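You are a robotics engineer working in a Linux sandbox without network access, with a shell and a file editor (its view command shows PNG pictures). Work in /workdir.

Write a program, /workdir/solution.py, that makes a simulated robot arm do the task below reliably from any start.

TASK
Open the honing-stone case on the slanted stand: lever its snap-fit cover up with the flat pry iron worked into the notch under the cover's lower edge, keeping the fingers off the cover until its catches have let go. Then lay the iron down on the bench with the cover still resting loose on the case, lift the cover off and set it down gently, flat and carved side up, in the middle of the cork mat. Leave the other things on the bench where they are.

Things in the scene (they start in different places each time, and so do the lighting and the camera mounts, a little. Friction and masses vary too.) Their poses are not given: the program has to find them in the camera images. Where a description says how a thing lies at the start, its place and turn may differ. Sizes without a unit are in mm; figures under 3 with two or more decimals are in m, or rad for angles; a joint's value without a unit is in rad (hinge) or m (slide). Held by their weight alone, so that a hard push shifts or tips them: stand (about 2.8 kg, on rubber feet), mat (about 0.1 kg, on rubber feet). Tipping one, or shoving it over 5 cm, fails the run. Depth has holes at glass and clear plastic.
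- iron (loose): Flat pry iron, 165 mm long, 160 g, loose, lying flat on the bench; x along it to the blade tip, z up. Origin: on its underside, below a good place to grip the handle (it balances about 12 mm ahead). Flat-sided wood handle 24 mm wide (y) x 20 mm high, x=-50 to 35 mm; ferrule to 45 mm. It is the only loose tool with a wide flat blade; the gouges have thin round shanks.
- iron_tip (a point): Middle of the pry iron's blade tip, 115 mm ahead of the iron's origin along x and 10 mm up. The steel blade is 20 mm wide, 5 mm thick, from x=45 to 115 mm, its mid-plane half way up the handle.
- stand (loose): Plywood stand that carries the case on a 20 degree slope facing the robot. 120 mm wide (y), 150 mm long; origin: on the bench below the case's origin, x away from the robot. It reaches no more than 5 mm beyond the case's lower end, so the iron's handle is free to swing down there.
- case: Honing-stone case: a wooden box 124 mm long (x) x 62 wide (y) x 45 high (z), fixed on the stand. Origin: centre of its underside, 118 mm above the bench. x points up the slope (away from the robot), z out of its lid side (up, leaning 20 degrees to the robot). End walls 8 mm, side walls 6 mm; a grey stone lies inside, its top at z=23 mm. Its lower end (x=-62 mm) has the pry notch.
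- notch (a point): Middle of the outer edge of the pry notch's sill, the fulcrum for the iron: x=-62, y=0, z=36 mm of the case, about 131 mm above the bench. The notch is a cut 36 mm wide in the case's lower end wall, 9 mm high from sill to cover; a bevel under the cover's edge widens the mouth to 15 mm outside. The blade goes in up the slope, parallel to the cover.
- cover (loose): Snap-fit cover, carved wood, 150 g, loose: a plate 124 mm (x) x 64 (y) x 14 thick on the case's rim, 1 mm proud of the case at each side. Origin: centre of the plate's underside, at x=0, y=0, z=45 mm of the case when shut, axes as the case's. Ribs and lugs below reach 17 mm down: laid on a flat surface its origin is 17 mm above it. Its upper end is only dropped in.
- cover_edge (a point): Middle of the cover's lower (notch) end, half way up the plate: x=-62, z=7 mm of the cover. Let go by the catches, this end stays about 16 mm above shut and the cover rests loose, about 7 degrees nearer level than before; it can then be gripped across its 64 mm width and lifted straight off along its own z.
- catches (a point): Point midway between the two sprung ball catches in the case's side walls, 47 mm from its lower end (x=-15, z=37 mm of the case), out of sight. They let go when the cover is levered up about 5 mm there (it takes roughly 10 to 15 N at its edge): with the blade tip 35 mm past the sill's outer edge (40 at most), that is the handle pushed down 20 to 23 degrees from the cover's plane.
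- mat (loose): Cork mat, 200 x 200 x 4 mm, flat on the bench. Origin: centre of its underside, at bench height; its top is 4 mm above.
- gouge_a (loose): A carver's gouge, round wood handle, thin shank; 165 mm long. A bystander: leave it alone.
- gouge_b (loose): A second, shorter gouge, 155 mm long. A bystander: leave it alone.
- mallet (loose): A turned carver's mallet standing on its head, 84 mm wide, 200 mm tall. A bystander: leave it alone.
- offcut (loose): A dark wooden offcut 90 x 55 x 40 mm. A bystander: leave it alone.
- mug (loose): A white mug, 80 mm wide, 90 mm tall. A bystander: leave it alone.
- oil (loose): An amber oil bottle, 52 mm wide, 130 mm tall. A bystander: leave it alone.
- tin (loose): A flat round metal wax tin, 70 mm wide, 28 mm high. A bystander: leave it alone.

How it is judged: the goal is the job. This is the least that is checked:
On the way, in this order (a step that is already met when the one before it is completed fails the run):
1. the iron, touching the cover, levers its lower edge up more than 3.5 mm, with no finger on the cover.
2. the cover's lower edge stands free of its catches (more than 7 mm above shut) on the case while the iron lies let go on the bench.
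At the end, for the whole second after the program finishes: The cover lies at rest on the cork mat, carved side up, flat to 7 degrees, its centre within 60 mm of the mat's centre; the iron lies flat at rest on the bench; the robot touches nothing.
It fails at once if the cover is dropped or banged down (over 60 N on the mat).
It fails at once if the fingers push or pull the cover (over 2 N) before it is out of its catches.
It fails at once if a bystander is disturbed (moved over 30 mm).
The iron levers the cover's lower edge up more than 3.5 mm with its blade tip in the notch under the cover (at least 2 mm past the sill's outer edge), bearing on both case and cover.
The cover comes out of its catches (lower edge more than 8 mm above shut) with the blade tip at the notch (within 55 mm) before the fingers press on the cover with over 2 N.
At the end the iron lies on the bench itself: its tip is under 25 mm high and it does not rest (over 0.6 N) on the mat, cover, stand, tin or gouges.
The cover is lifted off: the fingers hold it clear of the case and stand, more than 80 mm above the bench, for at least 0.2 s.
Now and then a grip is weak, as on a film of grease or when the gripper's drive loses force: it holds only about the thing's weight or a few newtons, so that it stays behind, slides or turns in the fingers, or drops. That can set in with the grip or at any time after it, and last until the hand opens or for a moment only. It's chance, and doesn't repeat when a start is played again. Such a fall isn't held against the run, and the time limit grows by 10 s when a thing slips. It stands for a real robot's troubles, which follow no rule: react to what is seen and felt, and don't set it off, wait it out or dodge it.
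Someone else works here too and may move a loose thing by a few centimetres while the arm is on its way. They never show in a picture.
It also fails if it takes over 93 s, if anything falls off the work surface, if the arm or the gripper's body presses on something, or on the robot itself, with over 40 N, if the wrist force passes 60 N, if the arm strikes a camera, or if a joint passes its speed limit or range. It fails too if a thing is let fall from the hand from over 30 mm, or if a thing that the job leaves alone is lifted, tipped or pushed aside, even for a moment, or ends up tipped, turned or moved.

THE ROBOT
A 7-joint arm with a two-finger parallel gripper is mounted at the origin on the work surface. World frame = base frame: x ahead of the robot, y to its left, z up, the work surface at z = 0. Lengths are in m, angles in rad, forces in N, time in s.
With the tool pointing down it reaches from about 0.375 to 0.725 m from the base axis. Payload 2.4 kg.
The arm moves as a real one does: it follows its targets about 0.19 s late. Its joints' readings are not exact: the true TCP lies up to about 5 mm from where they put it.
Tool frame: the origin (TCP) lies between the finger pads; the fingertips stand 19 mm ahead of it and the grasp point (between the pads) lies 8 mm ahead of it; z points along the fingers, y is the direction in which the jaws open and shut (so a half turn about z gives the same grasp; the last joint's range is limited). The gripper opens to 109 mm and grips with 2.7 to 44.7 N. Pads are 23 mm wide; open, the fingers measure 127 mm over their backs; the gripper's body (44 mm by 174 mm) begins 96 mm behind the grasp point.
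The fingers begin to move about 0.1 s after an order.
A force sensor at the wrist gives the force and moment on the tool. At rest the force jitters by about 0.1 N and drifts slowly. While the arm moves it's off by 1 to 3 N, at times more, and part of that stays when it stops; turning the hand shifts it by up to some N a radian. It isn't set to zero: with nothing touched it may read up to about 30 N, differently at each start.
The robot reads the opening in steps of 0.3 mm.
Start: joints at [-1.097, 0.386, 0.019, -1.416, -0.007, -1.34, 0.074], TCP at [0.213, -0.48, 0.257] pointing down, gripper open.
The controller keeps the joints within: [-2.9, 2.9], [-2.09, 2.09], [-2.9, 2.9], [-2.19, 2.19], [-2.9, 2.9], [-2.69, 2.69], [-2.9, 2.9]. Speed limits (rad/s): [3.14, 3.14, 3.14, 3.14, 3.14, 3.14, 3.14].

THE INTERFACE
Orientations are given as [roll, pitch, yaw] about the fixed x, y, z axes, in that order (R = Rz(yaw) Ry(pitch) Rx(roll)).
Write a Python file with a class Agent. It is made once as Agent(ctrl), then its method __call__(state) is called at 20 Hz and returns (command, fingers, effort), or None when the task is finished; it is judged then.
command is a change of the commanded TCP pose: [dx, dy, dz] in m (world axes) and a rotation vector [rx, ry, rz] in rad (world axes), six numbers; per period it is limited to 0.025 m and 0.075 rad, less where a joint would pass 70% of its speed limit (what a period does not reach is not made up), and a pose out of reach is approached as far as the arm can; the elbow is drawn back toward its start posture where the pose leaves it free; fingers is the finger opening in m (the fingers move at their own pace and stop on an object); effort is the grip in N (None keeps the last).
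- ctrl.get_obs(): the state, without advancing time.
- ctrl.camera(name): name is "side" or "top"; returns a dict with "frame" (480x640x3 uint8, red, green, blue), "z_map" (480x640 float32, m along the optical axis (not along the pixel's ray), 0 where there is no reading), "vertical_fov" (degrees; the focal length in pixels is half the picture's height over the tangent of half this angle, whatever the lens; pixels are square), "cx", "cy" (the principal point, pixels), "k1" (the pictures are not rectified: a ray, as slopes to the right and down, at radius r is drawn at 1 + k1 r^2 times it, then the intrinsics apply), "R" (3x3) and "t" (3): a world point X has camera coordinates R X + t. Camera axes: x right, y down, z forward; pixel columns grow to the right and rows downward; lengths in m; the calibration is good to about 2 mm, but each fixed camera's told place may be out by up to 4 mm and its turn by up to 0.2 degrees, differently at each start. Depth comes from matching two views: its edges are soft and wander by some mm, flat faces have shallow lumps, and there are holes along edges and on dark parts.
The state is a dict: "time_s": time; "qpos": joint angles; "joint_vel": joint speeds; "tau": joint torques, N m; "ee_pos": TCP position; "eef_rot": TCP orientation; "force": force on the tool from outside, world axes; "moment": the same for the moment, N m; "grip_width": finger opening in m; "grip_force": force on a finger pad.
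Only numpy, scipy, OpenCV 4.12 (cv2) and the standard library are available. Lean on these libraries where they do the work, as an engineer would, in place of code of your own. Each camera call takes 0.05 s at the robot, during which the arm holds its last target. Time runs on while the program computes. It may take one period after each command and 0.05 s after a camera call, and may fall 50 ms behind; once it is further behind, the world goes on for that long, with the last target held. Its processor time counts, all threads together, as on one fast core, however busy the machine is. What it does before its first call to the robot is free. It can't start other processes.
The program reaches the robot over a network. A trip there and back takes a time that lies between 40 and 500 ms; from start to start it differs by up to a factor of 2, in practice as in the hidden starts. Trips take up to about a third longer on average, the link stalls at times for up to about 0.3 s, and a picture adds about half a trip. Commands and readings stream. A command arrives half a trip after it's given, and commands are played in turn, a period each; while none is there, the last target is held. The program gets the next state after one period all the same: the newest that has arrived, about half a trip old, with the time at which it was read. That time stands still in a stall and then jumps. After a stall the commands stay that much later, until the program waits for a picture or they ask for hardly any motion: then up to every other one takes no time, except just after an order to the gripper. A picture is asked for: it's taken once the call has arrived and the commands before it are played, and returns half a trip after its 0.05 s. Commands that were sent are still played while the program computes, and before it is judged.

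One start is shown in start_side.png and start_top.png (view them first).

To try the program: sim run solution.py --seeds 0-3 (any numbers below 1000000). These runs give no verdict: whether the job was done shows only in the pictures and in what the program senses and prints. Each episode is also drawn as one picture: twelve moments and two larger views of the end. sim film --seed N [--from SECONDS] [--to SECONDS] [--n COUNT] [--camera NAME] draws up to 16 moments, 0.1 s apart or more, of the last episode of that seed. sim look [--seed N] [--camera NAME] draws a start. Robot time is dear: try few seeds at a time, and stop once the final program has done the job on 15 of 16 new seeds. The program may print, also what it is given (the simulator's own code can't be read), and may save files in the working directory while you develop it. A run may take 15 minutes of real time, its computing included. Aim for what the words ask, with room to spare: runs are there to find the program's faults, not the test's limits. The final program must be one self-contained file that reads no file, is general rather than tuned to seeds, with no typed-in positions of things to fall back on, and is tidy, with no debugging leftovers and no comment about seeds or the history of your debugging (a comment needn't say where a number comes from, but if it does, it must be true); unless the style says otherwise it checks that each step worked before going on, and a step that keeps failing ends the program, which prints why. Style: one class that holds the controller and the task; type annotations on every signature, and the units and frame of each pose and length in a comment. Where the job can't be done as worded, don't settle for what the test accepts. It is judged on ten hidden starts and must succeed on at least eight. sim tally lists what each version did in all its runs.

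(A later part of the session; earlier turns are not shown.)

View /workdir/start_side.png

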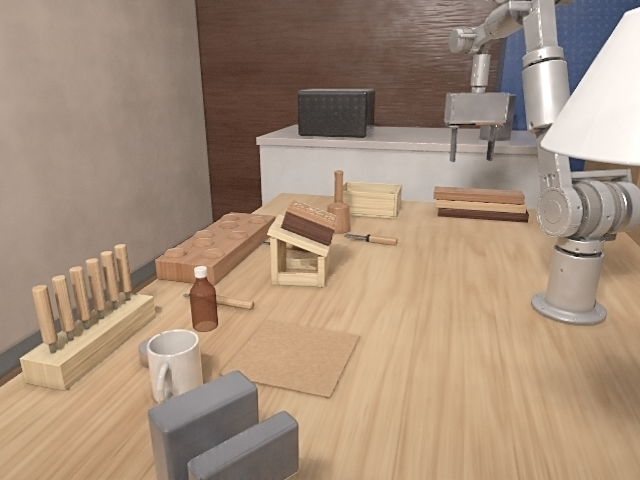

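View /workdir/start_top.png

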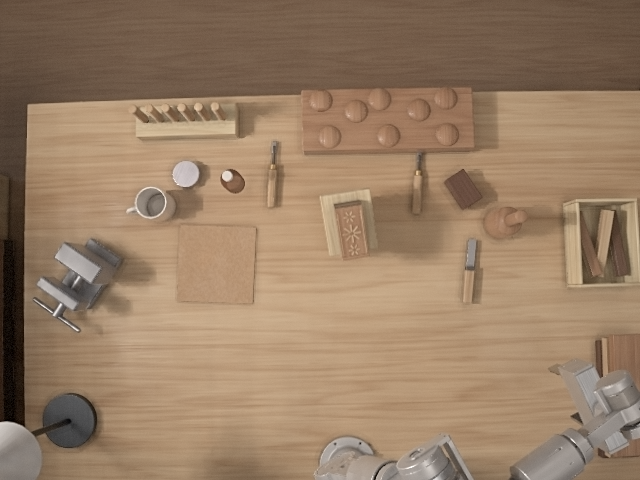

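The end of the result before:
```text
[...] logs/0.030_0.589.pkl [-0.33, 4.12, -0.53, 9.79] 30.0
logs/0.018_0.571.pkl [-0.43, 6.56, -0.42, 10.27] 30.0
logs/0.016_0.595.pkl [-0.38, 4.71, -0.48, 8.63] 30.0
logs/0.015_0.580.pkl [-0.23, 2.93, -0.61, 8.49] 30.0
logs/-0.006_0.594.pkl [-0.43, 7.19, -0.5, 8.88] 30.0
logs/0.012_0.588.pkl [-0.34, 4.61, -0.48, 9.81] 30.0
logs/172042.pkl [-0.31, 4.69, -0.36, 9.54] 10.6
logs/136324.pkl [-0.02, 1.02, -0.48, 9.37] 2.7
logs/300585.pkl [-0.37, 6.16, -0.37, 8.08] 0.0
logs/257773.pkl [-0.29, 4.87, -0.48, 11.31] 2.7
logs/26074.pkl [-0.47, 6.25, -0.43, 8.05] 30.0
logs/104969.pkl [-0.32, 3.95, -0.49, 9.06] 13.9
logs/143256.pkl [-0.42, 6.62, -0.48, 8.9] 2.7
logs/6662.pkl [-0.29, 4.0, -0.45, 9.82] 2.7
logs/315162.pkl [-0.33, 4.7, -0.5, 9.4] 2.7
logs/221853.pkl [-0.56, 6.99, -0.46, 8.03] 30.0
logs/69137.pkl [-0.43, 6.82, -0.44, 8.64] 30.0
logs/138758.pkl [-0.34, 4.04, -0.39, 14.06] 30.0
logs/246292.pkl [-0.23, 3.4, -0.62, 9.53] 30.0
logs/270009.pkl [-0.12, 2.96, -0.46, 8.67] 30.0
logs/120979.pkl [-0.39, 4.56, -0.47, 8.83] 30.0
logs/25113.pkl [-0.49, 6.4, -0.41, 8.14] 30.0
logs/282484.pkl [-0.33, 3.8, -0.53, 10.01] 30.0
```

```bash
cd /workdir && wc -l solution.py && sed -n 1,420p solution.py
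```

```bash
cd /workdir && sed -n 420,800p solution.py
```

```bash
cd /workdir && sed -n 800,1300p solution.py
```

```text
1084 solution.py
"""Pry the cover off the honing-stone case with the iron and set it down on the cork mat.

Units are m, rad, N and s throughout. A pose is a 4x4 matrix that takes a thing's own frame
(as the task describes it) to the world frame, unless its comment names another frame.

Things are found by matching drawn patterns in camera pictures rectified onto the plane that
the pattern lies in. The blade is then measured against the case in the same pictures, so
that the errors of the cameras and of the arm cancel, and the wrist force finds the sill.
"""
from collections.abc import Callable, Generator, Sequence
from contextlib import suppress
from itertools import product
from typing import Any

import cv2
import numpy as np
from scipy.spatial.transform import Rotation

Array = np.ndarray
View = dict[str, Any]  # a camera picture, its calibration and the channels derived from it
Step = Generator[None, None, Any]  # yields once per control period
# Channel name, extent (x0, x1, y0, y1) in m of the pattern's plane, brightness at (x, y).
Pattern = tuple[str, tuple[float, float, float, float], Callable[[Array, Array], Array]]

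PERIOD = 0.05  # s
UP = np.array([0.0, 0.0, 1.0])  # world frame
ATTEMPTS = 4  # tries of one step before the program gives up

# Arm. Lengths in m.
SHOULDER = np.array([0.0, 0.0, 0.226])  # world frame
WRIST_BEHIND = 0.320  # from the TCP back along tool z to the wrist
WRIST_RANGE = (0.397, 0.805)  # distances from shoulder to wrist that the elbow allows
SEARCH_CENTRE = (0.45, 0.0, 0.0)  # world frame, middle of the bench that the arm can reach
SEARCH_REACH = 0.5  # how far from there things are looked for
GRASP_AHEAD = 0.008  # from the TCP along tool z to the grasp point
FINGERTIP_AHEAD = 0.019  # from the TCP along tool z to the fingertips
PAD_HALF = 0.0115  # half a pad's width, along tool x
FULL_GRIP = 44.0  # N
COVER_GRIP = 30.0  # N

# Iron. Lengths in m, iron frame.
HANDLE_WIDTH = 0.024
IRON_OPENING = 0.064  # finger opening around the handle
BALANCE_X = 0.012
TIP = np.array([0.115, 0.0, 0.010])
BLADE_HALF = 0.0025  # half the blade's thickness

# Case and cover. Lengths in m, case frame unless noted.
SLOPE = np.radians(20.0)
CASE_HEIGHT = 0.118  # world z of the case's origin
SILL = np.array([-0.062, 0.0, 0.036])
RIM_Z = 0.045
HALF_LENGTH = 0.062
COVER_WIDTH = 0.064
COVER_OPENING = 0.100  # finger opening around the cover
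PLATE = 0.014  # cover frame, z of the carved face
LUGS = 0.017  # cover frame, reach of the lugs below the origin
MAT_TOP = 0.004  # world z

# Prying. Lengths in m from the sill's outer edge, along the case's axes.
COVER_TOP = RIM_Z + PLATE - SILL[2]  # the shut cover's carved face
STANDOFF = 0.010  # tip before the notch, on its way down to it
ENTRY_GAP = 0.0028  # blade's underside above the sill, going in
DEPTH = 0.035  # tip past the edge, while levering
LEVER_ANGLE = np.radians(27.0)  # handle down from the cover's plane
BEARING = (6.0, 15.0)  # N, least and most force of the hand on the handle while levering
LOOSE_TILT = np.radians(7.4)  # of the loose cover against the case
LOOSE_LIFT = 0.010  # a cover whose lower end stands higher above shut is out of its catches

# Obstacle map. Lengths in m, world frame, centred on the arm's base.
MAP_HALF = 0.9
MAP_CELL = 0.005
TALLEST = 0.215  # anything higher within reach is the arm itself
FLAT = 0.014  # anything lower is depth noise
GLASS_HEIGHT = 0.11  # taken for a thing that leaves a hole in the depth
MARGIN = 0.012  # clearance kept from obstacles


def make_pose(position: Sequence[float] | Array = (0.0, 0.0, 0.0), yaw: float = 0.0,
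              rise: float = 0.0, roll: float = 0.0) -> Array:
    """Pose at a position (m) whose x axis heads along yaw and points up by rise (rad)."""
    pose = np.eye(4)
    pose[:3, :3] = Rotation.from_euler("xyz", [roll, -rise, yaw]).as_matrix()
    pose[:3, 3] = position
    return pose


def shifted(pose: Array, offset: Sequence[float] | Array) -> Array:
    """The pose moved by an offset (m) along the axes of the frame it is given in."""
    return make_pose(offset) @ pose


def transform(pose: Array, points: Sequence[float] | Array) -> Array:
    """Points (m) of the pose's own frame, in the frame that the pose is given in."""
    return np.asarray(points) @ pose[:3, :3].T + pose[:3, 3]


def yaw_of(pose: Array) -> float:
    """Heading (rad) of the pose's x axis."""
    return float(np.arctan2(pose[1, 0], pose[0, 0]))


def rise_of(pose: Array) -> float:
    """Angle (rad) of the pose's x axis above level."""
    return float(np.arcsin(np.clip(pose[2, 0], -1.0, 1.0)))


def difference(start: Array, end: Array) -> Array:
    """Shift (m) and rotation vector (rad) from one pose to another, world axes."""
    turn = Rotation.from_matrix(end[:3, :3] @ start[:3, :3].T).as_rotvec()
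    return np.concatenate([end[:3, 3] - start[:3, 3], turn])


def advanced(pose: Array, change: Array) -> Array:
    """The pose after a shift (m) and a rotation vector (rad) about its origin, world axes."""
    result = shifted(pose, change[:3])
    result[:3, :3] = Rotation.from_rotvec(change[3:]).as_matrix() @ pose[:3, :3]
    return result


def grasp_pose(point: Sequence[float], lean: float) -> Array:
    """TCP pose in a thing's frame: grasp point at point (m), hand leaning (rad) toward +x."""
    return make_pose(point, rise=-lean, roll=np.pi) @ make_pose((0.0, 0.0, -GRASP_AHEAD))


def box_points(low: Sequence[float], high: Sequence[float]) -> Array:
    """Points that fill a box between two corners (m), at most 15 mm apart."""
    axes = [np.linspace(a, b, int(np.ceil((b - a) / 0.015)) + 1) for a, b in zip(low, high)]
    return np.stack(np.meshgrid(*axes), axis=-1).reshape(-1, 3)


def inside(distance: Array, blur: float = 0.003) -> Array:
    """1 where the signed distance (m) is negative, 0 where positive, with a soft edge."""
    return np.clip(0.5 - distance / blur, 0.0, 1.0)


def draw_carving(x: Array, y: Array) -> Array:
    """Pale lines of the cover's top, two borders and three rosettes; m, cover frame."""
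    distance = np.hypot(np.maximum(np.abs(x) - 0.051, 0.0), np.abs(y) - 0.0267)
    for centre, petals, length in ((0.0, 8, 0.020), (0.040, 6, 0.012), (-0.040, 6, 0.012)):
        for angle in np.arange(petals) * 2.0 * np.pi / petals:
            dx, dy = np.sin(angle), np.cos(angle)
            along = np.clip((x - centre) * dx + y * dy, 0.005, length)
            distance = np.minimum(distance, np.hypot(x - centre - along * dx, y - along * dy))
    return inside(distance - 0.0016)


def draw_blade_top(x: Array, y: Array) -> Array:
    """The steel blade from above; m from its tip, along the iron's x and y."""
    return inside(np.maximum(np.abs(x + 0.036) - 0.036, np.abs(y) - 0.010), 0.005)


def draw_case_side(x: Array, z: Array) -> Array:
    """The dark side wall of the case against the pale stand; m, case frame."""
    return 1.0 - inside(np.maximum(x - HALF_LENGTH, -z))


def draw_cover_side(x: Array, z: Array) -> Array:
    """The cover's side above the darker case; m from its upper end, cover's x and z."""
    return inside(-z)


def draw_mat(x: Array, y: Array) -> Array:
    """The cork square, widened by the reach of the speckle filter; m, mat frame."""
    return inside(np.maximum(np.abs(x), np.abs(y)) - 0.112, 0.010)


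CARVING: Pattern = ("lines", (-0.057, 0.057, -0.030, 0.030), draw_carving)
WHOLE_BLADE: Pattern = ("steel", (-0.095, 0.015, -0.022, 0.022), draw_blade_top)
BLADE_ROOT: Pattern = ("steel", (-0.095, -0.055, -0.022, 0.022), draw_blade_top)
BLADE_END: Pattern = ("blue", (-0.045, 0.010, -0.020, 0.020), draw_blade_top)
CASE_SIDE: Pattern = ("light", (-0.050, 0.070, -0.007, 0.016), draw_case_side)
COVER_SIDE: Pattern = ("light", (-0.115, -0.010, -0.006, 0.009), draw_cover_side)
MAT: Pattern = ("cork", (-0.140, 0.140, -0.140, 0.140), draw_mat)
# By channel, a contrast too faint to mean anything.
FAINT = {"lines": 0.03, "steel": 0.12, "blue": 4.0, "light": 3.0, "cork": 0.05}

UPRIGHT = make_pose(roll=np.pi / 2.0)  # turns a pattern's x-y plane into a thing's x-z plane
# Room taken by the gripper's body and the wrist (tool frame) and by each carried thing
# (its own frame), in m.
HAND_POINTS = np.vstack([box_points((-0.022, -0.087, -0.150), (0.022, 0.087, -0.088)),
                         box_points((-0.030, -0.030, -0.240), (0.030, 0.030, -0.160))])
IRON_POINTS = box_points((-0.050, -0.012, 0.0), (0.115, 0.012, 0.0))
COVER_POINTS = box_points((-0.062, -0.032, -LUGS), (0.062, 0.032, -LUGS))


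class Agent:
    """Holds the controller and runs the task as a generator, one step per control period."""

    def __init__(self, ctrl: Any) -> None:
        self.ctrl = ctrl
        self.task = self._run()
        self.state: dict[str, Any] = {}
        self.stale = 0  # periods for which no new state has arrived
        self.sent: Array | None = None  # TCP pose that the commands so far add up to
        self.target = np.eye(4)  # TCP pose to command next
        self.opening = 0.109  # m
        self.effort = FULL_GRIP
        self.slopes: dict[str, Array] = {}  # each pixel's ray, camera frame, z = 1
        cells = 2 * round(MAP_HALF / MAP_CELL) + 1
        self.heights = np.zeros((cells, cells), np.float32)  # obstacle map, m above the bench
        # Poses in the world as the top camera sees it.
        self.case = np.eye(4)
        self.mat = np.eye(4)
        self.iron: Array | None = None  # None once it is no longer where it was seen
        self.arm_offset = np.zeros(3)  # m, world: the arm's reading less the top camera's
        self.side_offset = np.zeros(3)  # m, world: the side camera's less the top camera's
        self.load: str | None = None  # "iron" or "cover", while one is held
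        self.held = np.eye(4)  # pose of the load in the tool frame
        self.held_as_gripped = np.eye(4)  # the same, at the moment of the grip
        self.grip_failed = False  # the iron has to be laid down and gripped afresh
        self.held_known = True  # whether self.held can still be believed
        self.in_notch = False
        self.levered = False
        self.cover_loose = False

    def __call__(self, state: dict[str, Any]) -> tuple[Array, float, float] | None:
        self.stale = self.stale + 1 if state["time_s"] == self.state.get("time_s") else 0
        self.state = state
        if self.sent is None:
            self.sent = self.target = self._tcp()
        try:
            next(self.task)
        except StopIteration:
            return None
        except RuntimeError as problem:
            self._say(f"giving up: {problem}")
            return None
        command = difference(self.sent, self.target)
        self.sent = self.target
        return command, self.opening, self.effort

    def _say(self, text: str) -> None:
        print(f"{self.state['time_s']:5.1f} s  {text}")

    # ------------------------------------------------------------------ the task

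    def _run(self) -> Step:
        yield from self._retry("surveying the bench", self._survey)
        yield from self._retry("prying the cover loose", self._pry_cover)
        yield from self._retry("laying the iron down", self._stow_iron)
        yield from self._retry("moving the cover to the mat", self._move_cover)
        self._say("done")

    def _retry(self, name: str, step: Callable[[], Step]) -> Step:
        """Run a step until it works. Each step starts from whatever the last try left."""
        for _ in range(ATTEMPTS):
            self._say(name)
            try:
                yield from step()
                return
            except RuntimeError as problem:
                reason = str(problem)
                self._say(f"setback: {reason}")
            yield from self._wait(0.4)
        raise RuntimeError(f"{name} failed {ATTEMPTS} times, last because {reason}")

    def _survey(self) -> Step:
        yield
        top = self._look("top")
        self._find_case(top)
        self.mat = self._find_mat(top, None)
        self.iron = self._find_iron(top)

    def _pry_cover(self) -> Step:
        if self.in_notch:
            yield from self._withdraw()
        if self.levered:
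            self.cover_loose = self._cover_lift(self._look("side")) > LOOSE_LIFT
            if self.cover_loose:
                return
        if self.load and self.grip_failed:
            yield from self._lay_iron_down()
            if self.held_known:
                yield from self._regrip_iron()
        if not self.load:
            yield from self._fetch_iron()
        yield from self._line_up()
        yield from self._insert()
        self.levered = True
        yield from self._lever()
        yield from self._withdraw()
        self.cover_loose = self._cover_lift(self._look("side")) > LOOSE_LIFT
        if not self.cover_loose:
            raise self._bad_grip("the catches still hold the cover")

    def _bad_grip(self, reason: str, held_known: bool = False) -> RuntimeError:
        """A setback that calls for a new grip on the iron."""
        self.grip_failed, self.held_known = True, held_known
        return RuntimeError(reason)

    def _stow_iron(self) -> Step:
        """Lay the iron down, and see that it lies flat on the bench and off the mat."""
        if not self.load:
            if (yield from self._search(self._iron_lies_clear)):
                return
            yield from self._fetch_iron()
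        yield from self._lay_iron_down()
        if not (yield from self._search(self._iron_lies_clear)):
            raise RuntimeError("the iron does not lie clear on the bench")

    def _move_cover(self) -> Step:
        if not self.load:
            yield from self._fetch_cover()
        yield from self._set_cover_down()
        yield from self._check_cover()

    # ------------------------------------------------------------------ the iron

    def _iron_lies_clear(self, top: View) -> bool:
        """Locate the iron and the mat, and tell whether the iron lies on the bench alone."""
        self.iron = self._find_iron(top)
        self.mat = self._find_mat(top, self.mat)
        outline = transform(np.linalg.inv(self.mat) @ self.iron, IRON_POINTS)
        on_mat = np.abs(outline[:, :2]).max(axis=1).min() < 0.103
        heights = self._rectify(top, "height", self.iron @ make_pose((0.035, 0.0, 0.0)), 16, 0.004)
        flat = self.iron[2, 3] < FLAT and np.percentile(heights[16], 70) < 0.030
        return bool(flat and not on_mat)

    def _prying_lean(self) -> float:
        """Least lean (rad) of the hand toward the blade that keeps levering within reach."""
        iron = self._iron_at_notch(DEPTH, 0.0, LEVER_ANGLE)
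        for lean in np.radians(np.arange(20.0, 48.0, 2.0)):
            if self._reachable(iron @ self._iron_grasp(BALANCE_X, lean)):
                return float(lean)
        raise RuntimeError("the notch is out of reach")

    @staticmethod
    def _iron_grasp(x: float, lean: float) -> Array:
        """TCP pose, iron frame, at x (m) along the handle, fingertips level with its underside."""
        drop = (FINGERTIP_AHEAD - GRASP_AHEAD) * np.cos(lean) + PAD_HALF * abs(np.sin(lean))
        return grasp_pose((x, 0.0, drop), lean)

    def _choose_iron_grasp(self, iron: Array) -> tuple[Array, bool]:
        """A grasp (TCP pose, iron frame) with room for the hand, and whether it can pry."""
        lean = self._prying_lean()
        for option, x in product((lean, 0.0, -0.3, 0.3, -0.6), (BALANCE_X, 0.0, -0.012)):
            grasp = self._iron_grasp(x, option)
            if self._reachable(iron @ grasp) and self._has_room(iron @ grasp, floor=0.030):
                return grasp, option == lean
        raise RuntimeError("there is no room to grip the iron")

    def _fetch_iron(self) -> Step:
        """Get the iron in a prying grasp, moving it first if it lies too close to something."""
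        self.opening = IRON_OPENING
        for _ in range(2):
            iron = yield from self._locate_iron()
            if iron[2, 3] > FLAT:
                yield from self._take_iron_from_notch(iron)
                return
            grasp, can_pry = self._choose_iron_grasp(iron)
            yield from self._pick_iron(iron, grasp)
            if can_pry or self.cover_loose:
                return
            yield from self._lay_iron_down()
        raise RuntimeError("there is no room for a prying grasp")

    def _locate_iron(self) -> Step:
        """Returns the iron's pose, seen from close by if possible, as it may have been moved."""
        seen, self.iron = self.iron, None
        if seen is not None and seen[2, 3] < FLAT:
            if self.target[2, 3] < 0.05:
                yield from self._move([shifted(self.target, 0.04 * UP)], settle=False)
            above = make_pose(seen[:3, 3], yaw_of(seen), roll=np.pi)
            for height in (0.085, 0.16, 0.24):
                lookout = shifted(above, (-0.065, 0.0, height))
                if self._reachable(lookout) and self._has_room(lookout):
                    yield from self._travel(lookout)
                    with suppress(RuntimeError):
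                        return self._find_iron(self._look("top"), seen)
                    break
        return (yield from self._search(self._find_iron))

    def _pick_iron(self, iron: Array, grasp: Array) -> Step:
        """Pick the iron up at a grasp (TCP pose, iron frame), feeling for the bench first."""
        tool = iron @ grasp
        yield from self._travel(shifted(tool, 0.035 * UP))
        yield from self._move([shifted(tool, 0.0075 * UP)], speed=0.05, limit=6.0)
        if not (yield from self._probe(-UP, 0.018, 0.007, 2.0)):
            raise RuntimeError("the fingers did not feel the bench")
        bench = self._tcp()[2, 3] - tool[2, 3]
        self.arm_offset[2] = np.clip(bench, -0.005, 0.005)
        yield from self._lift_iron(shifted(iron, bench * UP), grasp)

    def _regrip_iron(self) -> Step:
        """Take a new prying grip on the iron just laid down, which is still between the fingers."""
        iron, self.iron = shifted(self.iron, self.arm_offset[2] * UP), None
        yield from self._lift_iron(iron, self._iron_grasp(BALANCE_X, self._prying_lean()))

    def _lift_iron(self, iron: Array, grasp: Array) -> Step:
        """Grip the iron, at a pose as the arm reads it, with the fingertips just off the bench.
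        It is lifted up and backward, in case its tip lies against or under something."""
        yield from self._move([shifted(iron @ grasp, 0.003 * UP)], speed=0.05, settle=False)
        yield from self._grip("iron", HANDLE_WIDTH, FULL_GRIP)
        self._note_held(iron)
        lift = [shifted(self.target, 0.008 * UP - 0.004 * iron[:3, 0]),
                shifted(self.target, 0.045 * UP - 0.025 * iron[:3, 0])]
        yield from self._move(lift, speed=0.12, settle=False)

    def _take_iron_from_notch(self, seen: Array) -> Step:
        """Grip the iron where it was left hanging in the notch, and draw it out."""
        iron = shifted(seen, self.arm_offset)
        tool = iron @ self._iron_grasp(BALANCE_X, self._prying_lean())
        yield from self._travel(tool @ make_pose((0.0, 0.0, -0.05)))
        yield from self._move([tool], speed=0.05, limit=6.0)
        yield from self._grip("iron", HANDLE_WIDTH, FULL_GRIP)
        self._note_held(iron)
        self.in_notch = True
        yield from self._withdraw()

    def _lay_iron_down(self) -> Step:
        """Put the iron on the nearest free bench, where it can be gripped for prying again."""
        place = self._free_place()
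        tool = self._tool_for(shifted(place, self.arm_offset[2] * UP))
        yield from self._travel(shifted(tool, 0.030 * UP))
        yield from self._lower_onto(tool, 0.007)
        yield from self._release(IRON_OPENING)
        self.iron = place

    def _free_place(self) -> Array:
```

```text
    def _free_place(self) -> Array:
        """Pose for the iron on free bench, out of the cover's way from the case to the mat."""
        x, y = np.meshgrid(np.arange(0.30, 0.60, 0.02), np.arange(-0.40, 0.41, 0.02))
        spots = np.column_stack([x.ravel(), y.ravel(), np.zeros(x.size)])
        to_case = np.linalg.inv(self.case)
        mat_side = np.sign(transform(to_case, self.mat[:3, 3])[1])
        if self.cover_loose:
            spots = spots[mat_side * transform(to_case, spots)[:, 1] < -0.08]
        spots = spots[np.argsort(np.linalg.norm(spots - self._tcp()[:3, 3], axis=1))]
        regrasp = self._iron_grasp(BALANCE_X, self._prying_lean())
        around = box_points((-0.075, -0.045, 0.0), (0.140, 0.045, 0.0))
        to_mat = np.linalg.inv(self.mat)
        for spot in spots:
            place = make_pose(spot, np.arctan2(spot[1], spot[0]))
            points = transform(place, around)
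            if (self._height_near(points).max() < FLAT
                    and np.abs(transform(to_mat, points)[:, :2]).max(axis=1).min() > 0.120
                    and all(self._reachable(tool) and self._has_room(tool)
                            for tool in (self._tool_for(place), place @ regrasp))):
                return place
        raise RuntimeError("there is no free place for the iron")

    # ------------------------------------------------------------------ prying

    def _iron_at_notch(self, depth: float, gap: float, angle: float) -> Array:
        """Iron pose as the arm reads it: tip depth (m) past the sill's edge along the blade,
        blade gap (m) above that edge, handle down by angle (rad) from the case's plane."""
        edge = shifted(self.case, self.arm_offset) @ make_pose(SILL, rise=angle)
        return edge @ make_pose(np.array([depth, 0.0, gap + BLADE_HALF]) - TIP)

    def _line_up(self) -> Step:
        """Find the tip against the case: from above by camera, in height by touch."""
        # With the hand about upright, it does not hide the blade from the top camera.
        upright = max(0.0, self._lean() - SLOPE + np.radians(3.0))
        turn = make_pose(TIP, rise=upright) @ make_pose(-TIP)
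        for _ in range(3):
            expected = self.case
            iron = self._iron_at_notch(-0.025, COVER_TOP + 0.012, 0.0) @ turn
            yield from self._travel(self._tool_for(iron))
            top = self._look("top")
            self._find_case(top)
            if np.linalg.norm(difference(expected, self.case)[:3]) < 0.015:
                break
        self.side_offset = self._case_from_side(self._look("side"))
        self._measure_blade(top)

        yield from self._move_blade([(-0.010, COVER_TOP + 0.012), (0.009, COVER_TOP + 0.012),
                                     (0.009, COVER_TOP + 0.005)])
        felt = yield from self._probe(-self.case[:3, 2], 0.014, 0.006, 1.5)
        raised = COVER_TOP - self._blade_place(self._tcp())[1]
        # A tip that sits higher in the hand also looks further back from above.
        slide = raised * np.tan(SLOPE + upright)
        pivot = np.array([BALANCE_X, 0.0, TIP[2]])
        self._correct_held(make_pose(pivot + (slide, 0.0, 0.0), rise=raised / (TIP[0] - BALANCE_X))
                           @ make_pose(-pivot))
        if not felt:
            raise self._bad_grip("the iron gave way when it touched the cover", held_known=True)
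        yield from self._move_blade([(0.006, COVER_TOP + 0.005), (-STANDOFF, COVER_TOP + 0.005),
                                     (-STANDOFF, ENTRY_GAP), (-0.004, ENTRY_GAP)])

    def _move_blade(self, places: list[tuple[float, float]]) -> Step:
        """Move the blade, parallel to the case, through (depth, gap) places (m from the sill)."""
        path = [self._tool_for(self._iron_at_notch(depth, gap, 0.0)) for depth, gap in places]
        yield from self._move(path, speed=0.05, turn_rate=0.7, limit=8.0)

    def _correct_held(self, change: Array) -> None:
        """Move the iron in the hand by a pose in its own frame; too much calls for a new grip."""
        self.held = self.held @ change
        slip = difference(self.held_as_gripped, self.held)
        if np.linalg.norm(slip[:3]) > 0.018 or np.linalg.norm(slip[3:]) > np.radians(6.0):
            raise self._bad_grip("the iron has slipped in the fingers", held_known=True)

    def _lean(self) -> float:
        """Lean (rad) of the hand toward the blade of the iron it holds."""
        return float(np.arctan2(-self.held[2, 0], self.held[0, 0]))

    def _insert(self) -> Step:
        """Slide the blade in, giving way to the sill and the bevel."""
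        self.in_notch = True
        zero = yield from self._mean_force()
        depth, gap = -0.004, ENTRY_GAP
        while depth < DEPTH:
            along, _, normal = (self.state["force"] - zero) @ self.case[:3, :3]
            if along < -6.0:
                yield from self._back_off()
                raise RuntimeError("the blade is blocked on its way into the notch")
            if self.stale < 2:
                rubbing = max(abs(normal), -along) > 1.5
                speed = 0.007 if depth < 0.008 or rubbing else 0.018
                depth = min(DEPTH, depth + speed * PERIOD)
                gap += 0.0005 * PERIOD * (normal - np.clip(normal, -0.7, 0.7))
            self.target = self._tool_for(self._iron_at_notch(depth, gap, 0.0))
            yield from self._tick()
        yield from self._wait(0.3)

    def _lever(self) -> Step:
        """Swing the handle down about the sill's edge, keeping the blade bearing on it,
        until the side camera sees the cover stand up."""
        _, gap = self._blade_place(self.target)
        zero = yield from self._mean_force()
        angle = 0.0
        for stop in (LEVER_ANGLE, LEVER_ANGLE + np.radians(4.0)):
            while angle < stop:
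                iron = self._iron_at_notch(DEPTH, gap, angle)
                force = self.state["force"] - zero
                bearing = force @ iron[:3, 2]
                if np.linalg.norm(force) > 30.0:
                    raise RuntimeError("levering takes too much force")
                if gap < -0.009:
                    raise self._bad_grip("the blade does not bear on the sill")
                if self.stale < 2:
                    gap += 0.0006 * PERIOD * (bearing - np.clip(bearing, *BEARING))
                    angle += np.radians(9.0) * PERIOD * np.clip((bearing - 2.0) / 2.0, 0.0, 1.0)
                self.target = self._tool_for(iron)
                yield from self._tick()
            yield from self._wait(0.4)
            if self._cover_lift(self._look("side")) > LOOSE_LIFT:
                return

    def _blade_place(self, tool: Array) -> tuple[float, float]:
        """Depth and gap (m), as in _iron_at_notch, of the blade held at a TCP pose."""
        edge = transform(shifted(self.case, self.arm_offset), SILL)
        x, _, z = transform(np.linalg.inv(tool @ self.held), edge)
        return float(TIP[0] - x), float(TIP[2] - BLADE_HALF - z)

    def _withdraw(self) -> Step:
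        """Swing the handle back up and draw the blade out of the notch."""
        angle = rise_of(self.target @ self.held) - SLOPE
        depth, gap = self._blade_place(self.target)
        final = min(angle, np.radians(4.0))
        raised = gap + 0.003
        swing = [self._tool_for(self._iron_at_notch(depth, g, a))
                 for a, g in zip(np.linspace(angle, final, 5), np.linspace(gap, raised, 5))]
        out = self._tool_for(self._iron_at_notch(-0.035, raised, final))
        yield from self._move(swing + [out], speed=0.05, turn_rate=0.40, limit=25.0)
        self.in_notch = False

    # ------------------------------------------------------------------ the cover

    def _fetch_cover(self) -> Step:
        """Grip the cover across its width and lift it off along its own z."""
        cover = shifted((yield from self._search(self._find_cover)), self.arm_offset)
        case_before = self._case_from_side(self._look("side"))
        tool = self._choose_cover_grasp(cover)
        normal = cover[:3, 2]
        yield from self._travel(shifted(tool, 0.045 * normal))
        if cover[2, 3] > CASE_HEIGHT:
            if np.linalg.norm(self._case_from_side(self._look("side")) - case_before) > 0.004:
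                raise RuntimeError("the stand has been moved")
        yield from self._move([tool], speed=0.05, limit=5.0)
        yield from self._grip("cover", COVER_WIDTH, COVER_GRIP)
        self._note_held(cover)
        yield from self._move([shifted(tool, 0.025 * normal)], speed=0.04, settle=False)
        yield from self._move([shifted(tool, 0.060 * normal)], speed=0.10, settle=False)

    def _choose_cover_grasp(self, cover: Array) -> Array:
        """TCP pose for gripping the cover: square on its middle, unless it has fallen so near
        something that the hand must open less, lean away or take it by an end."""
        for opening, lean, x in product((COVER_OPENING, COVER_WIDTH + 0.016),
                                        (0.0, -0.4, 0.4, -0.8, 0.8), (0.0, -0.045, 0.045)):
            self.opening = opening
            tool = cover @ grasp_pose((x, 0.0, 0.5 * PLATE), lean)
            if self._reachable(tool) and self._has_room(tool, floor=cover[2, 3] + 0.040):
                return tool
        raise RuntimeError("there is no room to grip the cover")

    def _cover_on_mat(self) -> Array:
        """TCP pose that puts the held cover flat in the middle of the mat."""
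        centre = np.array([*self.mat[:2, 3], MAT_TOP + LUGS]) + self.arm_offset
        for turn in (0.0, 0.5, -0.5, 1.0, -1.0, 1.5, -1.5):
            tool = self._tool_for(make_pose(centre, np.arctan2(centre[1], centre[0]) + turn))
            if self._reachable(tool) and self._has_room(tool, floor=0.080):
                return tool
        raise RuntimeError("there is no room for the hand over the mat")

    def _set_cover_down(self) -> Step:
        for _ in range(3):
            yield from self._travel(shifted(self._cover_on_mat(), 0.030 * UP))
            expected, self.mat = self.mat, self._find_mat(self._look("top"), self.mat)
            if np.linalg.norm(difference(expected, self.mat)[:2]) < 0.015:
                self.mat = expected
                break
        yield from self._lower_onto(self._cover_on_mat(), 0.005)
        yield from self._release(COVER_OPENING - 0.010)

    def _check_cover(self) -> Step:
        cover = yield from self._search(self._find_cover)
        self.mat = self._find_mat(self._look("top"), self.mat)
        distance = np.linalg.norm(difference(self.mat, cover)[:2])
        if distance > 0.035 or cover[2, 2] < np.cos(np.radians(7.0)):
            raise RuntimeError("the cover does not lie flat in the middle of the mat")
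        self._say(f"the cover lies {1000.0 * distance:.0f} mm from the middle of the mat")

    # ------------------------------------------------------------------ motion

    def _tcp(self) -> Array:
        """TCP pose as the arm reads it."""
        roll, pitch, yaw = self.state["eef_rot"]
        return make_pose(self.state["ee_pos"], yaw, -pitch, roll)

    def _tool_for(self, pose: Array) -> Array:
        """TCP pose that puts the load at the given pose."""
        return pose @ np.linalg.inv(self.held)

    def _note_held(self, pose: Array) -> None:
        """Record where the load, now at the given pose, sits; the jaws centre and align it."""
        local = np.linalg.inv(self._tcp()) @ pose
        lean = np.arctan2(-local[2, 0], local[0, 0])
        self.held = make_pose((local[0, 3], 0.0, local[2, 3]), rise=-lean, roll=np.pi)
        self.held_as_gripped = self.held

    def _tick(self) -> Step:
        """Let one period pass, and notice if the load has left the fingers."""
        yield
        width = {"iron": HANDLE_WIDTH, "cover": COVER_WIDTH}.get(self.load, 0.0)
        if self.state["grip_width"] < width - 0.012 and self.load:
            load, self.load, self.in_notch = self.load, None, False
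            self.opening = IRON_OPENING if load == "iron" else COVER_OPENING
            raise RuntimeError(f"the {load} slipped out of the fingers")

    def _wait(self, seconds: float) -> Step:
        until = self.state["time_s"] + seconds
        while self.state["time_s"] < until:
            yield

    def _mean_force(self) -> Step:
        """Returns the wrist force (N, world axes), averaged over a few periods."""
        samples = []
        for _ in range(4):
            samples.append(self.state["force"])
            yield from self._tick()
        return np.mean(samples, axis=0)

    def _settle(self) -> Step:
        """Wait for the arm to stop. If it fell short, count commands from where it stands."""
        start = self.state["time_s"]
        then, pose = start, self._tcp()
        while self.state["time_s"] < start + 2.5:
            yield from self._tick()
            elapsed = self.state["time_s"] - then
            if elapsed > 0.09:
                rate = np.abs(difference(pose, self._tcp())) / elapsed
                then, pose = self.state["time_s"], self._tcp()
                if then > start + 0.45 and rate[:3].max() < 0.003 and rate[3:].max() < 0.015:
                    break
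        error = difference(self.target, self._tcp())
        if np.linalg.norm(error[:3]) > 0.002 or np.linalg.norm(error[3:]) > 0.01:
            self.sent = self.target = self._tcp()

    def _move(self, poses: list[Array], speed: float = 0.30, turn_rate: float = 0.9,
              limit: float = 15.0, settle: bool = True) -> Step:
        """Move the TCP through poses at speed (m/s) and turn_rate (rad/s), corners rounded.
        Backs off and fails if the wrist force changes by more than limit (N)."""
        start, zero = self.target, self.state["force"]
        knots = np.array([difference(start, pose) for pose in [start, *poses]])
        legs = np.diff(knots, axis=0)
        spans = np.linalg.norm(legs / np.repeat((speed, turn_rate), 3), axis=1)
        times = np.concatenate([[0.0], np.cumsum(spans + 1e-3)])
        window = np.hanning(10 if speed > 0.1 else 6)[1:-1]
        pad = (len(window) - 1) * PERIOD
        clock = np.arange(PERIOD - pad, times[-1] + pad + PERIOD, PERIOD)
        path = np.column_stack([np.convolve(np.interp(clock, times, column), window, "valid")
                                for column in knots.T]) / window.sum()
        for change in path:
            while self.stale > 2 and speed <= 0.05:
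                yield from self._tick()
            self.target = advanced(start, change)
            yield from self._tick()
            if np.linalg.norm(self.state["force"] - zero) > limit:
                yield from self._back_off()
                raise RuntimeError("the hand met something on its way")
        if settle:
            yield from self._settle()

    def _back_off(self) -> Step:
        """Take back the commands that the arm has not yet followed, to ease a contact."""
        contact = self._tcp()
        while True:
            change = difference(self.target, contact)
            excess = max(np.linalg.norm(change[:3]) / 0.020, np.linalg.norm(change[3:]) / 0.06)
            self.target = advanced(self.target, change / max(1.0, excess))
            yield from self._tick()
            if excess <= 1.0:
                return

    def _probe(self, direction: Array, distance: float, speed: float, force: float) -> Step:
        """Creep along a world direction for up to distance (m) at speed (m/s).
        Returns whether something pushed back with force (N)."""
        zero, start = self.state["force"], self.target
        travelled = 0.0
        while travelled < distance + 0.4 * speed:
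            if self.stale < 2:
                travelled += speed * PERIOD
            self.target = shifted(start, direction * travelled)
            yield from self._tick()
            if (zero - self.state["force"]) @ direction > force:
                yield from self._back_off()
                return True
        return False

    def _lower_onto(self, tool: Array, speed: float) -> Step:
        """Lower the load until it rests, expected at the TCP pose tool, touching down at speed
        (m/s). A load that touches early has turned in the fingers and is pressed level."""
        zero = yield from self._mean_force()
        try:
            yield from self._move([shifted(tool, 0.005 * UP)], speed=0.035, limit=4.0)
        except RuntimeError:
            if not self.load:
                raise
        # Far enough below the expected height, the load is down even if a weak grip hides it.
        while self.target[2, 3] > tool[2, 3] - 0.014:
            early = self._tcp()[2, 3] > tool[2, 3] + 0.007
            if self.state["force"][2] - zero[2] > (10.0 if early else 2.2):
                break
            if self.stale < 2:
                self.target = shifted(self.target, -speed * PERIOD * UP)
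            yield from self._tick()
        yield from self._back_off()
        self.target = shifted(self.target, 0.001 * UP)
        yield from self._wait(0.3)

    def _grip(self, load: str, width: float, effort: float) -> Step:
        """Close the fingers on a thing of the given width (m) with effort (N)."""
        opening, self.opening, self.effort = self.opening, 0.0, effort
        yield from self._wait(0.4)
        previous = np.inf
        while previous - self.state["grip_width"] > 0.0005:
            previous = self.state["grip_width"]
            yield from self._wait(0.2)
        if abs(self.state["grip_width"] - width) > 0.003:
            found = 1000.0 * self.state["grip_width"]
            yield from self._release(opening)
            raise RuntimeError(f"the fingers closed to {found:.0f} mm, which is not the {load}")
        if self.state["grip_force"] < 0.5 * effort:
            yield from self._wait(0.4)
        if self.state["grip_force"] < 0.5 * effort:
            yield from self._release(opening)
            raise RuntimeError(f"the fingers do not press on the {load} as ordered")
        self.load, self.grip_failed = load, False

    def _release(self, opening: float) -> Step:
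        """Open the fingers to opening (m)."""
        self.load, self.opening = None, opening
        until = self.state["time_s"] + 2.0
        while self.state["grip_width"] < opening - 0.010 and self.state["time_s"] < until:
            yield

    def _travel(self, goal: Array) -> Step:
        """Move the TCP to a pose: straight if there is room, else up, across and down, as low
        as the obstacles allow."""
        start = self.target
        heights = np.arange(max(start[2, 3], goal[2, 3]), TALLEST + 0.10, 0.02)
        routes = [[start, goal]] + [[shifted(end, (z - end[2, 3]) * UP) for end in (start, goal)]
                                    for z in heights]
        for first, last in routes:
            leg = difference(first, last)
            if all(self._has_room(shifted(advanced(first, leg * part), -0.01 * UP))
                   for part in np.linspace(0.03, 0.97, 28)):
                break
        yield from self._move([first, last, goal], speed=0.25 if self.load else 0.35)

    def _search(self, find: Callable[[View], Any]) -> Step:
        """Draw the empty hand up and toward the base, out of the top camera's way, and return
        what find makes of the picture. If it fails, look once more with the arm swung aside."""
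        bearing = np.clip(np.arctan2(self.target[1, 3], self.target[0, 3]), -0.7, 0.7)
        yield from self._stand_back(bearing)
        with suppress(RuntimeError):
            return find(self._look("top"))
        yield from self._stand_back(bearing - np.copysign(0.9, bearing))
        return find(self._look("top"))

    def _stand_back(self, bearing: float) -> Step:
        """Raise the hand and park it near the base, at a bearing (rad) from world x."""
        position = (0.30 * np.cos(bearing), 0.30 * np.sin(bearing), 0.26)
        goal = make_pose(position, bearing, rise=-0.1, roll=np.pi)
        if np.linalg.norm(difference(self.target, goal)) > 0.05:
            rise = np.clip(goal[2, 3] - self.target[2, 3], 0.0, 0.11)
            yield from self._move([shifted(self.target, rise * UP), goal], speed=0.35)

    # ------------------------------------------------------------------ room and reach
```

```text

    @staticmethod
    def _reachable(tool: Array) -> bool:
        """Whether the elbow allows a TCP pose."""
        wrist = transform(tool, (0.0, 0.0, -WRIST_BEHIND))
        return bool(WRIST_RANGE[0] < np.linalg.norm(wrist - SHOULDER) < WRIST_RANGE[1])

    def _cells(self, points: Array) -> tuple[Array, Array]:
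        """Rows and columns of the obstacle map under world points (m)."""
        index = np.clip((points[:, :2] + MAP_HALF) / MAP_CELL + 0.5, 0, len(self.heights) - 1)
        return index[:, 1].astype(int), index[:, 0].astype(int)

    def _height_near(self, points: Array) -> Array:
        """Height (m) of the tallest obstacle within the margin of each world point (m)."""
        return self.heights[self._cells(points)]

    def _has_room(self, tool: Array, floor: float = FLAT) -> bool:
        """Whether hand and load, at a TCP pose, clear all obstacles taller than floor (m)."""
        half = 0.009 + 0.5 * max(self.opening, IRON_OPENING)
        parts = [HAND_POINTS,
                 box_points((-PAD_HALF, -half, -0.08), (PAD_HALF, half, FINGERTIP_AHEAD))]
        if self.load:
            parts.append(transform(self.held, IRON_POINTS if self.load == "iron" else COVER_POINTS))
        points = transform(tool, np.vstack(parts))
        heights = self._height_near(points)
        return bool(np.all((heights < floor) | (points[:, 2] > heights + 0.5 * MARGIN)))

    # ------------------------------------------------------------------ seeing

    def _look(self, name: str) -> View:
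        """Take a picture and derive its channels. The top camera also updates the map."""
        view = dict(self.ctrl.camera(name))
        view["focal"] = 0.5 * len(view["frame"]) / np.tan(0.5 * np.radians(view["vertical_fov"]))
        red, green, blue = cv2.split(cv2.log(view["frame"].astype(np.float32) + 4.0))
        view["light"] = cv2.cvtColor(view["frame"], cv2.COLOR_RGB2GRAY).astype(np.float32)
        warmth = red - blue
        wood = np.median(warmth[len(warmth) // 2::4, ::4])
        view["steel"] = np.clip((wood - warmth - 0.08) / 0.30, 0.0, 1.0)
        view["blue"] = view["frame"][..., 2].astype(np.float32) - view["frame"][..., 0]
        view["lines"] = green - cv2.GaussianBlur(green, (0, 0), 2.0)
        if name == "top":
            view["points"] = self._world_points(name, view)
            view["height"] = np.nan_to_num(view["points"][..., 2], nan=TALLEST)
            view["cork"] = self._speckle(view)
            self._map_obstacles(view)
        return view

    @staticmethod
    def _speckle(top: View) -> Array:
        """1 where a flat surface is speckled along the picture's rows, as cork is, and 0 where
        it is smooth, as the bench is along its grain. Unlike colour, this holds in shadow.
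        What is not flat is left undecided."""
        flat = cv2.erode((np.abs(top["height"]) < 0.017).astype(np.uint8), np.ones((9, 9))) > 0
        detail = np.abs(cv2.Sobel(np.sqrt(top["light"]), cv2.CV_32F, 2, 0, ksize=5))
        detail = np.minimum(detail, 4.0 * np.median(detail[flat][::16]))
        detail = cv2.GaussianBlur(detail, (0, 0), 1.5)
        speckle = np.clip((detail / np.median(detail[flat][::16]) - 1.1) / 0.7, 0.0, 1.0)
        return np.where(flat, speckle, np.float32(0.45))

    def _world_points(self, name: str, view: View) -> Array:
        """Each pixel's point (m, world frame, bench at z = 0); NaN where there is no depth."""
        if name not in self.slopes:
            rows, columns = np.indices(view["z_map"].shape)
            pixels = np.dstack([columns, rows]).reshape(-1, 1, 2).astype(np.float32)
            rays = cv2.undistortPoints(pixels, *self._lens(view)).reshape(*rows.shape, 2)
            self.slopes[name] = np.dstack([rays, np.ones(rows.shape, np.float32)])
        depth = cv2.medianBlur(view["z_map"], 5)
        depth[depth == 0.0] = np.nan
        to_world = np.column_stack([view["R"].T, -view["R"].T @ view["t"]])
        points = cv2.transform(self.slopes[name] * depth[..., None], to_world)
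        heights = points[::4, ::4, 2]
        points[..., 2] -= np.median(heights[np.abs(heights) < 0.02])
        return points

    @staticmethod
    def _lens(view: View) -> tuple[Array, Array]:
        """OpenCV's camera matrix and distortion coefficients."""
        matrix = np.array([[view["focal"], 0.0, view["cx"]], [0.0, view["focal"], view["cy"]],
                           [0.0, 0.0, 1.0]])
        return matrix, np.array([view["k1"], 0.0, 0.0, 0.0])

    def _map_obstacles(self, top: View) -> None:
        """Enter what the top camera sees into the obstacle map; what the arm hides is kept."""
        points = top["points"][::2, ::2]
        hand = transform(np.linalg.inv(self._tcp()), points)
        near_hand = np.linalg.norm(hand - np.clip(hand, (0, 0, -0.3), 0.0), axis=-1) < 0.115
        arm = (points[..., 2] > TALLEST) | (near_hand & (points[..., 2] > 0.03))
        arm = cv2.dilate(arm.astype(np.uint8), np.ones((13, 13)))
        top["arm"] = cv2.resize(arm, top["height"].shape[::-1])

        count = len(self.heights) // 2
        holes = (top["z_map"] == 0.0) & (top["arm"] == 0)
        top["glass"] = cv2.morphologyEx(holes.astype(np.uint8), cv2.MORPH_OPEN, np.ones((9, 9)))
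        middle = make_pose((0.0, 0.0, 0.5 * GLASS_HEIGHT))
        heights = np.float32(GLASS_HEIGHT) * self._rectify(top, "glass", middle, count, MAP_CELL)
        points = top["points"][(top["arm"] == 0) & (top["points"][..., 2] > FLAT)]
        points = points[(np.abs(points[:, :2]).max(axis=1) < MAP_HALF)
                        & (np.hypot(points[:, 0], points[:, 1]) > 0.2)]
        np.maximum.at(heights, self._cells(points), points[:, 2])

        size = 2 * round(MARGIN / MAP_CELL) + 1
        disc = cv2.getStructuringElement(cv2.MORPH_ELLIPSE, (size, size))
        hidden = sum(self._rectify(top, "arm", make_pose((0.0, 0.0, z)), count, MAP_CELL)
                     for z in (0.0, 0.1, 0.2))
        self.heights = np.maximum(cv2.dilate(heights, disc),
                                  self.heights * (cv2.dilate(hidden, disc) > 0))

    def _rectify(self, view: View, channel: str, plane: Array, count: int, cell: float) -> Array:
        """A channel resampled on a pose's x-y plane, count cells (m) each way from its origin."""
        matrix, distortion = self._lens(view)
        to_camera = view["R"] @ plane[:3, [0, 1, 3]] + np.outer(view["t"], (0.0, 0.0, 1.0))
        grid = np.array([[1.0 / cell, 0.0, count], [0.0, 1.0 / cell, count], [0.0, 0.0, 1.0]])
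        maps = cv2.initUndistortRectifyMap(matrix, distortion, np.linalg.inv(to_camera), grid,
                                           (2 * count + 1, 2 * count + 1), cv2.CV_32FC1)
        return cv2.remap(view[channel], *maps, cv2.INTER_LINEAR, borderMode=cv2.BORDER_REPLICATE)

    def _match(self, view: View, pattern: Pattern, plane: Array, reach: float, turn: float,
               cell: float, level: float | None = None) -> tuple[Array, float]:
        """Slide a pattern up to reach (m) and turn it up to turn (rad) in a pose's x-y plane,
        in steps of cell (m). With level, only places that are within it (m) of the plane's
        height count. Returns the best pose and its correlation."""
        channel, extent, draw = pattern
        x0, x1, y0, y1 = np.round(np.array(extent) / cell).astype(int)
        template = draw(*np.meshgrid(np.arange(x0, x1 + 1) * cell, np.arange(y0, y1 + 1) * cell))
        slack = round(reach / cell)
        radius = np.hypot(max(-x0, x1), max(-y0, y1))
        count = int(1.42 * slack + radius) + 2
        image = self._rectify(view, channel, plane, count, cell)
        if level is not None:
            heights = self._rectify(view, "height", plane, count, cell)
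            allowed = (np.abs(heights - plane[2, 3]) < level).astype(np.float32)
        size = (x1 - x0 + 1 + 2 * slack, y1 - y0 + 1 + 2 * slack)
        flags = cv2.INTER_LINEAR | cv2.WARP_INVERSE_MAP
        # A faint chequer keeps featureless areas from correlating with anything.
        chequer = (np.indices(size[::-1]).sum(axis=0) % 2 * FAINT[channel]).astype(np.float32)
        best, best_score = plane, -1.0
        for angle in np.linspace(-turn, turn, 2 * int(np.ceil(turn * radius / 2.0)) + 1):
            spin = make_pose(yaw=angle)[:2, :2]
            warp = np.column_stack([spin, count + spin @ (x0 - slack, y0 - slack)])
            scores = cv2.matchTemplate(cv2.warpAffine(image, warp, size, flags=flags) + chequer,
                                       template.astype(np.float32), cv2.TM_CCOEFF_NORMED)
            if level is not None:
                warp[:, 2] += spin @ (0.5 * (x1 - x0), 0.5 * (y1 - y0))
                scores *= cv2.warpAffine(allowed, warp, scores.shape[::-1], flags=flags)
            _, score, _, place = cv2.minMaxLoc(scores)
            if score > best_score:
                shift = spin @ (np.array(place) - slack) * cell
                best, best_score = plane @ make_pose((*shift, 0.0), angle), score
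        return best, best_score

    @staticmethod
    def _at_height(view: View, point: Array, height: float) -> Array:
        """The world point at a height (m) on the camera's ray through a world point (m)."""
        camera = -view["R"].T @ view["t"]
        return camera + (point - camera) * (height - camera[2]) / (point[2] - camera[2])

    def _find_case(self, top: View) -> None:
        """Locate the case by its cover's carving, first roughly as the widest high thing."""
        face = make_pose((0.0, 0.0, RIM_Z + PLATE))
        height = (make_pose((0.0, 0.0, CASE_HEIGHT), rise=SLOPE) @ face)[2, 3]
        points = top["points"]
        high = (np.abs(points[..., 2] - height) < 0.04) & (points[..., 0] > 0.3)
        high &= np.hypot(points[..., 0], points[..., 1]) < 0.8
        depth_inside = cv2.distanceTransform(high.astype(np.uint8), cv2.DIST_L2, 3)
        if depth_inside.max() < 5.0:
            raise RuntimeError("the case is not in sight")
        centre = points[np.unravel_index(depth_inside.argmax(), high.shape)]
        plane = make_pose((*centre[:2], height), rise=SLOPE)
        for reach, turn, cell in ((0.08, 0.6, 0.002), (0.005, 0.06, 0.001), (0.002, 0.02, 0.0004)):
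            found, score = self._match(top, CARVING, plane, reach, turn, cell)
            yaw = np.arctan2(-found[0, 1], found[1, 1])
            plane = make_pose(self._at_height(top, found[:3, 3], height), yaw, SLOPE)
        if score < 0.35:
            raise RuntimeError("the cover's carving is not in sight")
        self.case = plane @ np.linalg.inv(face)

    def _side_plane(self, side: View, pose: Array, x: float, half_width: float) -> Array:
        """Upright plane at x (m) on that side of a thing which faces the side camera."""
        camera = transform(np.linalg.inv(pose), -side["R"].T @ side["t"])
        return pose @ make_pose((x, np.copysign(half_width, camera[1]), 0.0)) @ UPRIGHT

    def _case_from_side(self, side: View) -> Array:
        """How far (m, world axes) from the case's known place the side camera sees it."""
        nominal = self._side_plane(side, self.case, 0.0, 0.031)
        plane, _ = self._match(side, CASE_SIDE, nominal, 0.050, 0.0, 0.001)
        plane, score = self._match(side, CASE_SIDE, plane, 0.002, 0.0, 0.0003)
        if score < 0.6:
            raise RuntimeError("the side camera does not see the case")
        return plane[:3, 3] - nominal[:3, 3]

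    def _cover_lift(self, side: View) -> float:
        """Height (m) of the cover's lower end above shut."""
        shut = shifted(self.case, self.side_offset) @ make_pose((0.0, 0.0, RIM_Z))
        hinge = self._side_plane(side, shut, HALF_LENGTH, 0.5 * COVER_WIDTH)
        halfway = hinge @ make_pose(yaw=-0.08)
        found, score = self._match(side, COVER_SIDE, halfway, 0.003, 0.12, 0.0005)
        if score < 0.4:
            raise RuntimeError("the side camera does not see the cover on the case")
        return float(transform(np.linalg.inv(hinge) @ found, (-2.0 * HALF_LENGTH, 0.0, 0.0))[1])

    def _find_cover(self, top: View) -> Array:
        """Pose of the cover, carved side up, lying loose on the case or anywhere on the bench."""
        face = make_pose(PLATE * UP)
        loose = (self.case @ make_pose((HALF_LENGTH, 0.0, RIM_Z), rise=-LOOSE_TILT)
                 @ make_pose((-HALF_LENGTH, 0.0, 0.0)) @ face)
        lying = make_pose((LUGS + PLATE) * UP)
        places = ((loose, 0.06, 0.5),
                  (shifted(lying, self.mat[:3, 3] + MAT_TOP * UP), 0.08, np.pi / 2.0),
                  (shifted(lying, SEARCH_CENTRE), SEARCH_REACH, np.pi / 2.0))
        for plane, reach, turn in places:
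            found, _ = self._match(top, CARVING, plane, reach, turn, 0.002, level=0.04)
            found = make_pose(self._at_height(top, found[:3, 3], plane[2, 3]), yaw_of(found),
                              rise_of(plane))
            found, score = self._match(top, CARVING, self._fit_to_depth(top, found),
                                       0.004, 0.06, 0.0006)
            if score > 0.45:
                return found @ np.linalg.inv(face)
        raise RuntimeError("the cover's carved side is not in sight")

    def _fit_to_depth(self, top: View, face: Array) -> Array:
        """Pose of the cover's face, moved onto the measured surface if that is clearly not
        where the pose puts it, as after a fall."""
        patch = self._rectify(top, "points", face, 12, 0.004)[8:17].reshape(-1, 3)
        x, y, z = transform(np.linalg.inv(face), patch[np.isfinite(patch).all(axis=1)]).T
        along, across, height = np.linalg.lstsq(np.column_stack([x, y, np.ones_like(x)]), z)[0]
        if abs(along) < 0.12 and abs(across) < 0.25 and abs(height) < 0.008:
            return face
        fitted = face @ make_pose(rise=np.arctan(along), roll=np.arctan(across))
        fitted[:3, 3] = self._at_height(top, face[:3, 3], face[2, 3] + height)
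        return fitted

    def _find_mat(self, top: View, near: Array | None) -> Array:
        """Pose of the mat, anywhere within reach or close to a pose it had before."""
        if near is None:
            found, score = self._match(top, MAT, make_pose(SEARCH_CENTRE), SEARCH_REACH,
                                       np.pi / 4.0, 0.005)
        else:
            found, score = self._match(top, MAT, near, 0.07, 0.4, 0.004)
        if score > 0.55:
            return found
        if near is None:
            raise RuntimeError("the mat is not in sight")
        return near

    def _find_iron(self, top: View, near: Array | None = None) -> Array:
        """Pose of the iron: on the bench (close to near, if given) or hanging in the notch."""
        tip = make_pose(TIP)
        if near is None:
            plane, reach, turn = make_pose(SEARCH_CENTRE + TIP[2] * UP), SEARCH_REACH, np.pi / 2.0
        else:
            plane, reach, turn = near @ tip, 0.08, 0.6
        found, _ = self._match(top, WHOLE_BLADE, plane, reach, turn, 0.004, level=0.025)
        found, score = self._match(top, WHOLE_BLADE, found, 0.006, 0.08, 0.001)
        if score > 0.75:
            iron = found @ np.linalg.inv(tip)
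            reverse = found @ make_pose((-0.072, 0.0, 0.0), np.pi) @ np.linalg.inv(tip)
            if near is None and self._handle_score(top, reverse) > self._handle_score(top, iron):
                return reverse
            return iron
        hanging = shifted(self._iron_at_notch(DEPTH, 0.0, np.radians(7.0)), -self.arm_offset)
        found, score = self._match(top, BLADE_ROOT, hanging @ tip, 0.020, 0.0, 0.001)
        if score > 0.6:
            return found @ np.linalg.inv(tip)
        raise RuntimeError("the iron is not in sight")

    def _handle_score(self, top: View, iron: Array) -> float:
        """How much like a raised wooden handle and a dark ferrule an iron pose makes things look."""
        axis = iron @ make_pose(TIP[2] * UP)
        height, steel, light = (self._rectify(top, channel, axis, 22, 0.002)[20:25]
                                for channel in ("height", "steel", "light"))
        handle = np.clip(1.0 - np.abs(height - 0.018) / 0.018, 0.0, 1.0) * (1.0 - steel)
        return float(handle[:, :37].mean() - light[:, 41:44].mean() / light[:, :37].mean())

    def _measure_blade(self, top: View) -> None:
        """Compare the tip with where the top camera sees it: a difference across the blade is
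        the arm's offset, one along it is the iron's place in the hand."""
        expected = shifted(self._tcp() @ self.held, -self.arm_offset) @ make_pose(TIP)
        found, _ = self._match(top, BLADE_END, expected, 0.030, 0.0, 0.001)
        found, score = self._match(top, BLADE_END, found, 0.002, 0.0, 0.0004)
        if score < 0.6:
            raise self._bad_grip("the blade is not where the hand should hold it")
        along, across, _ = transform(np.linalg.inv(expected), found[:3, 3])
        along -= BLADE_HALF * np.tan(rise_of(expected))  # the blade's end face shows as well
        self.arm_offset -= across * expected[:3, 1]
        self._correct_held(make_pose((along, 0.0, 0.0)))
```

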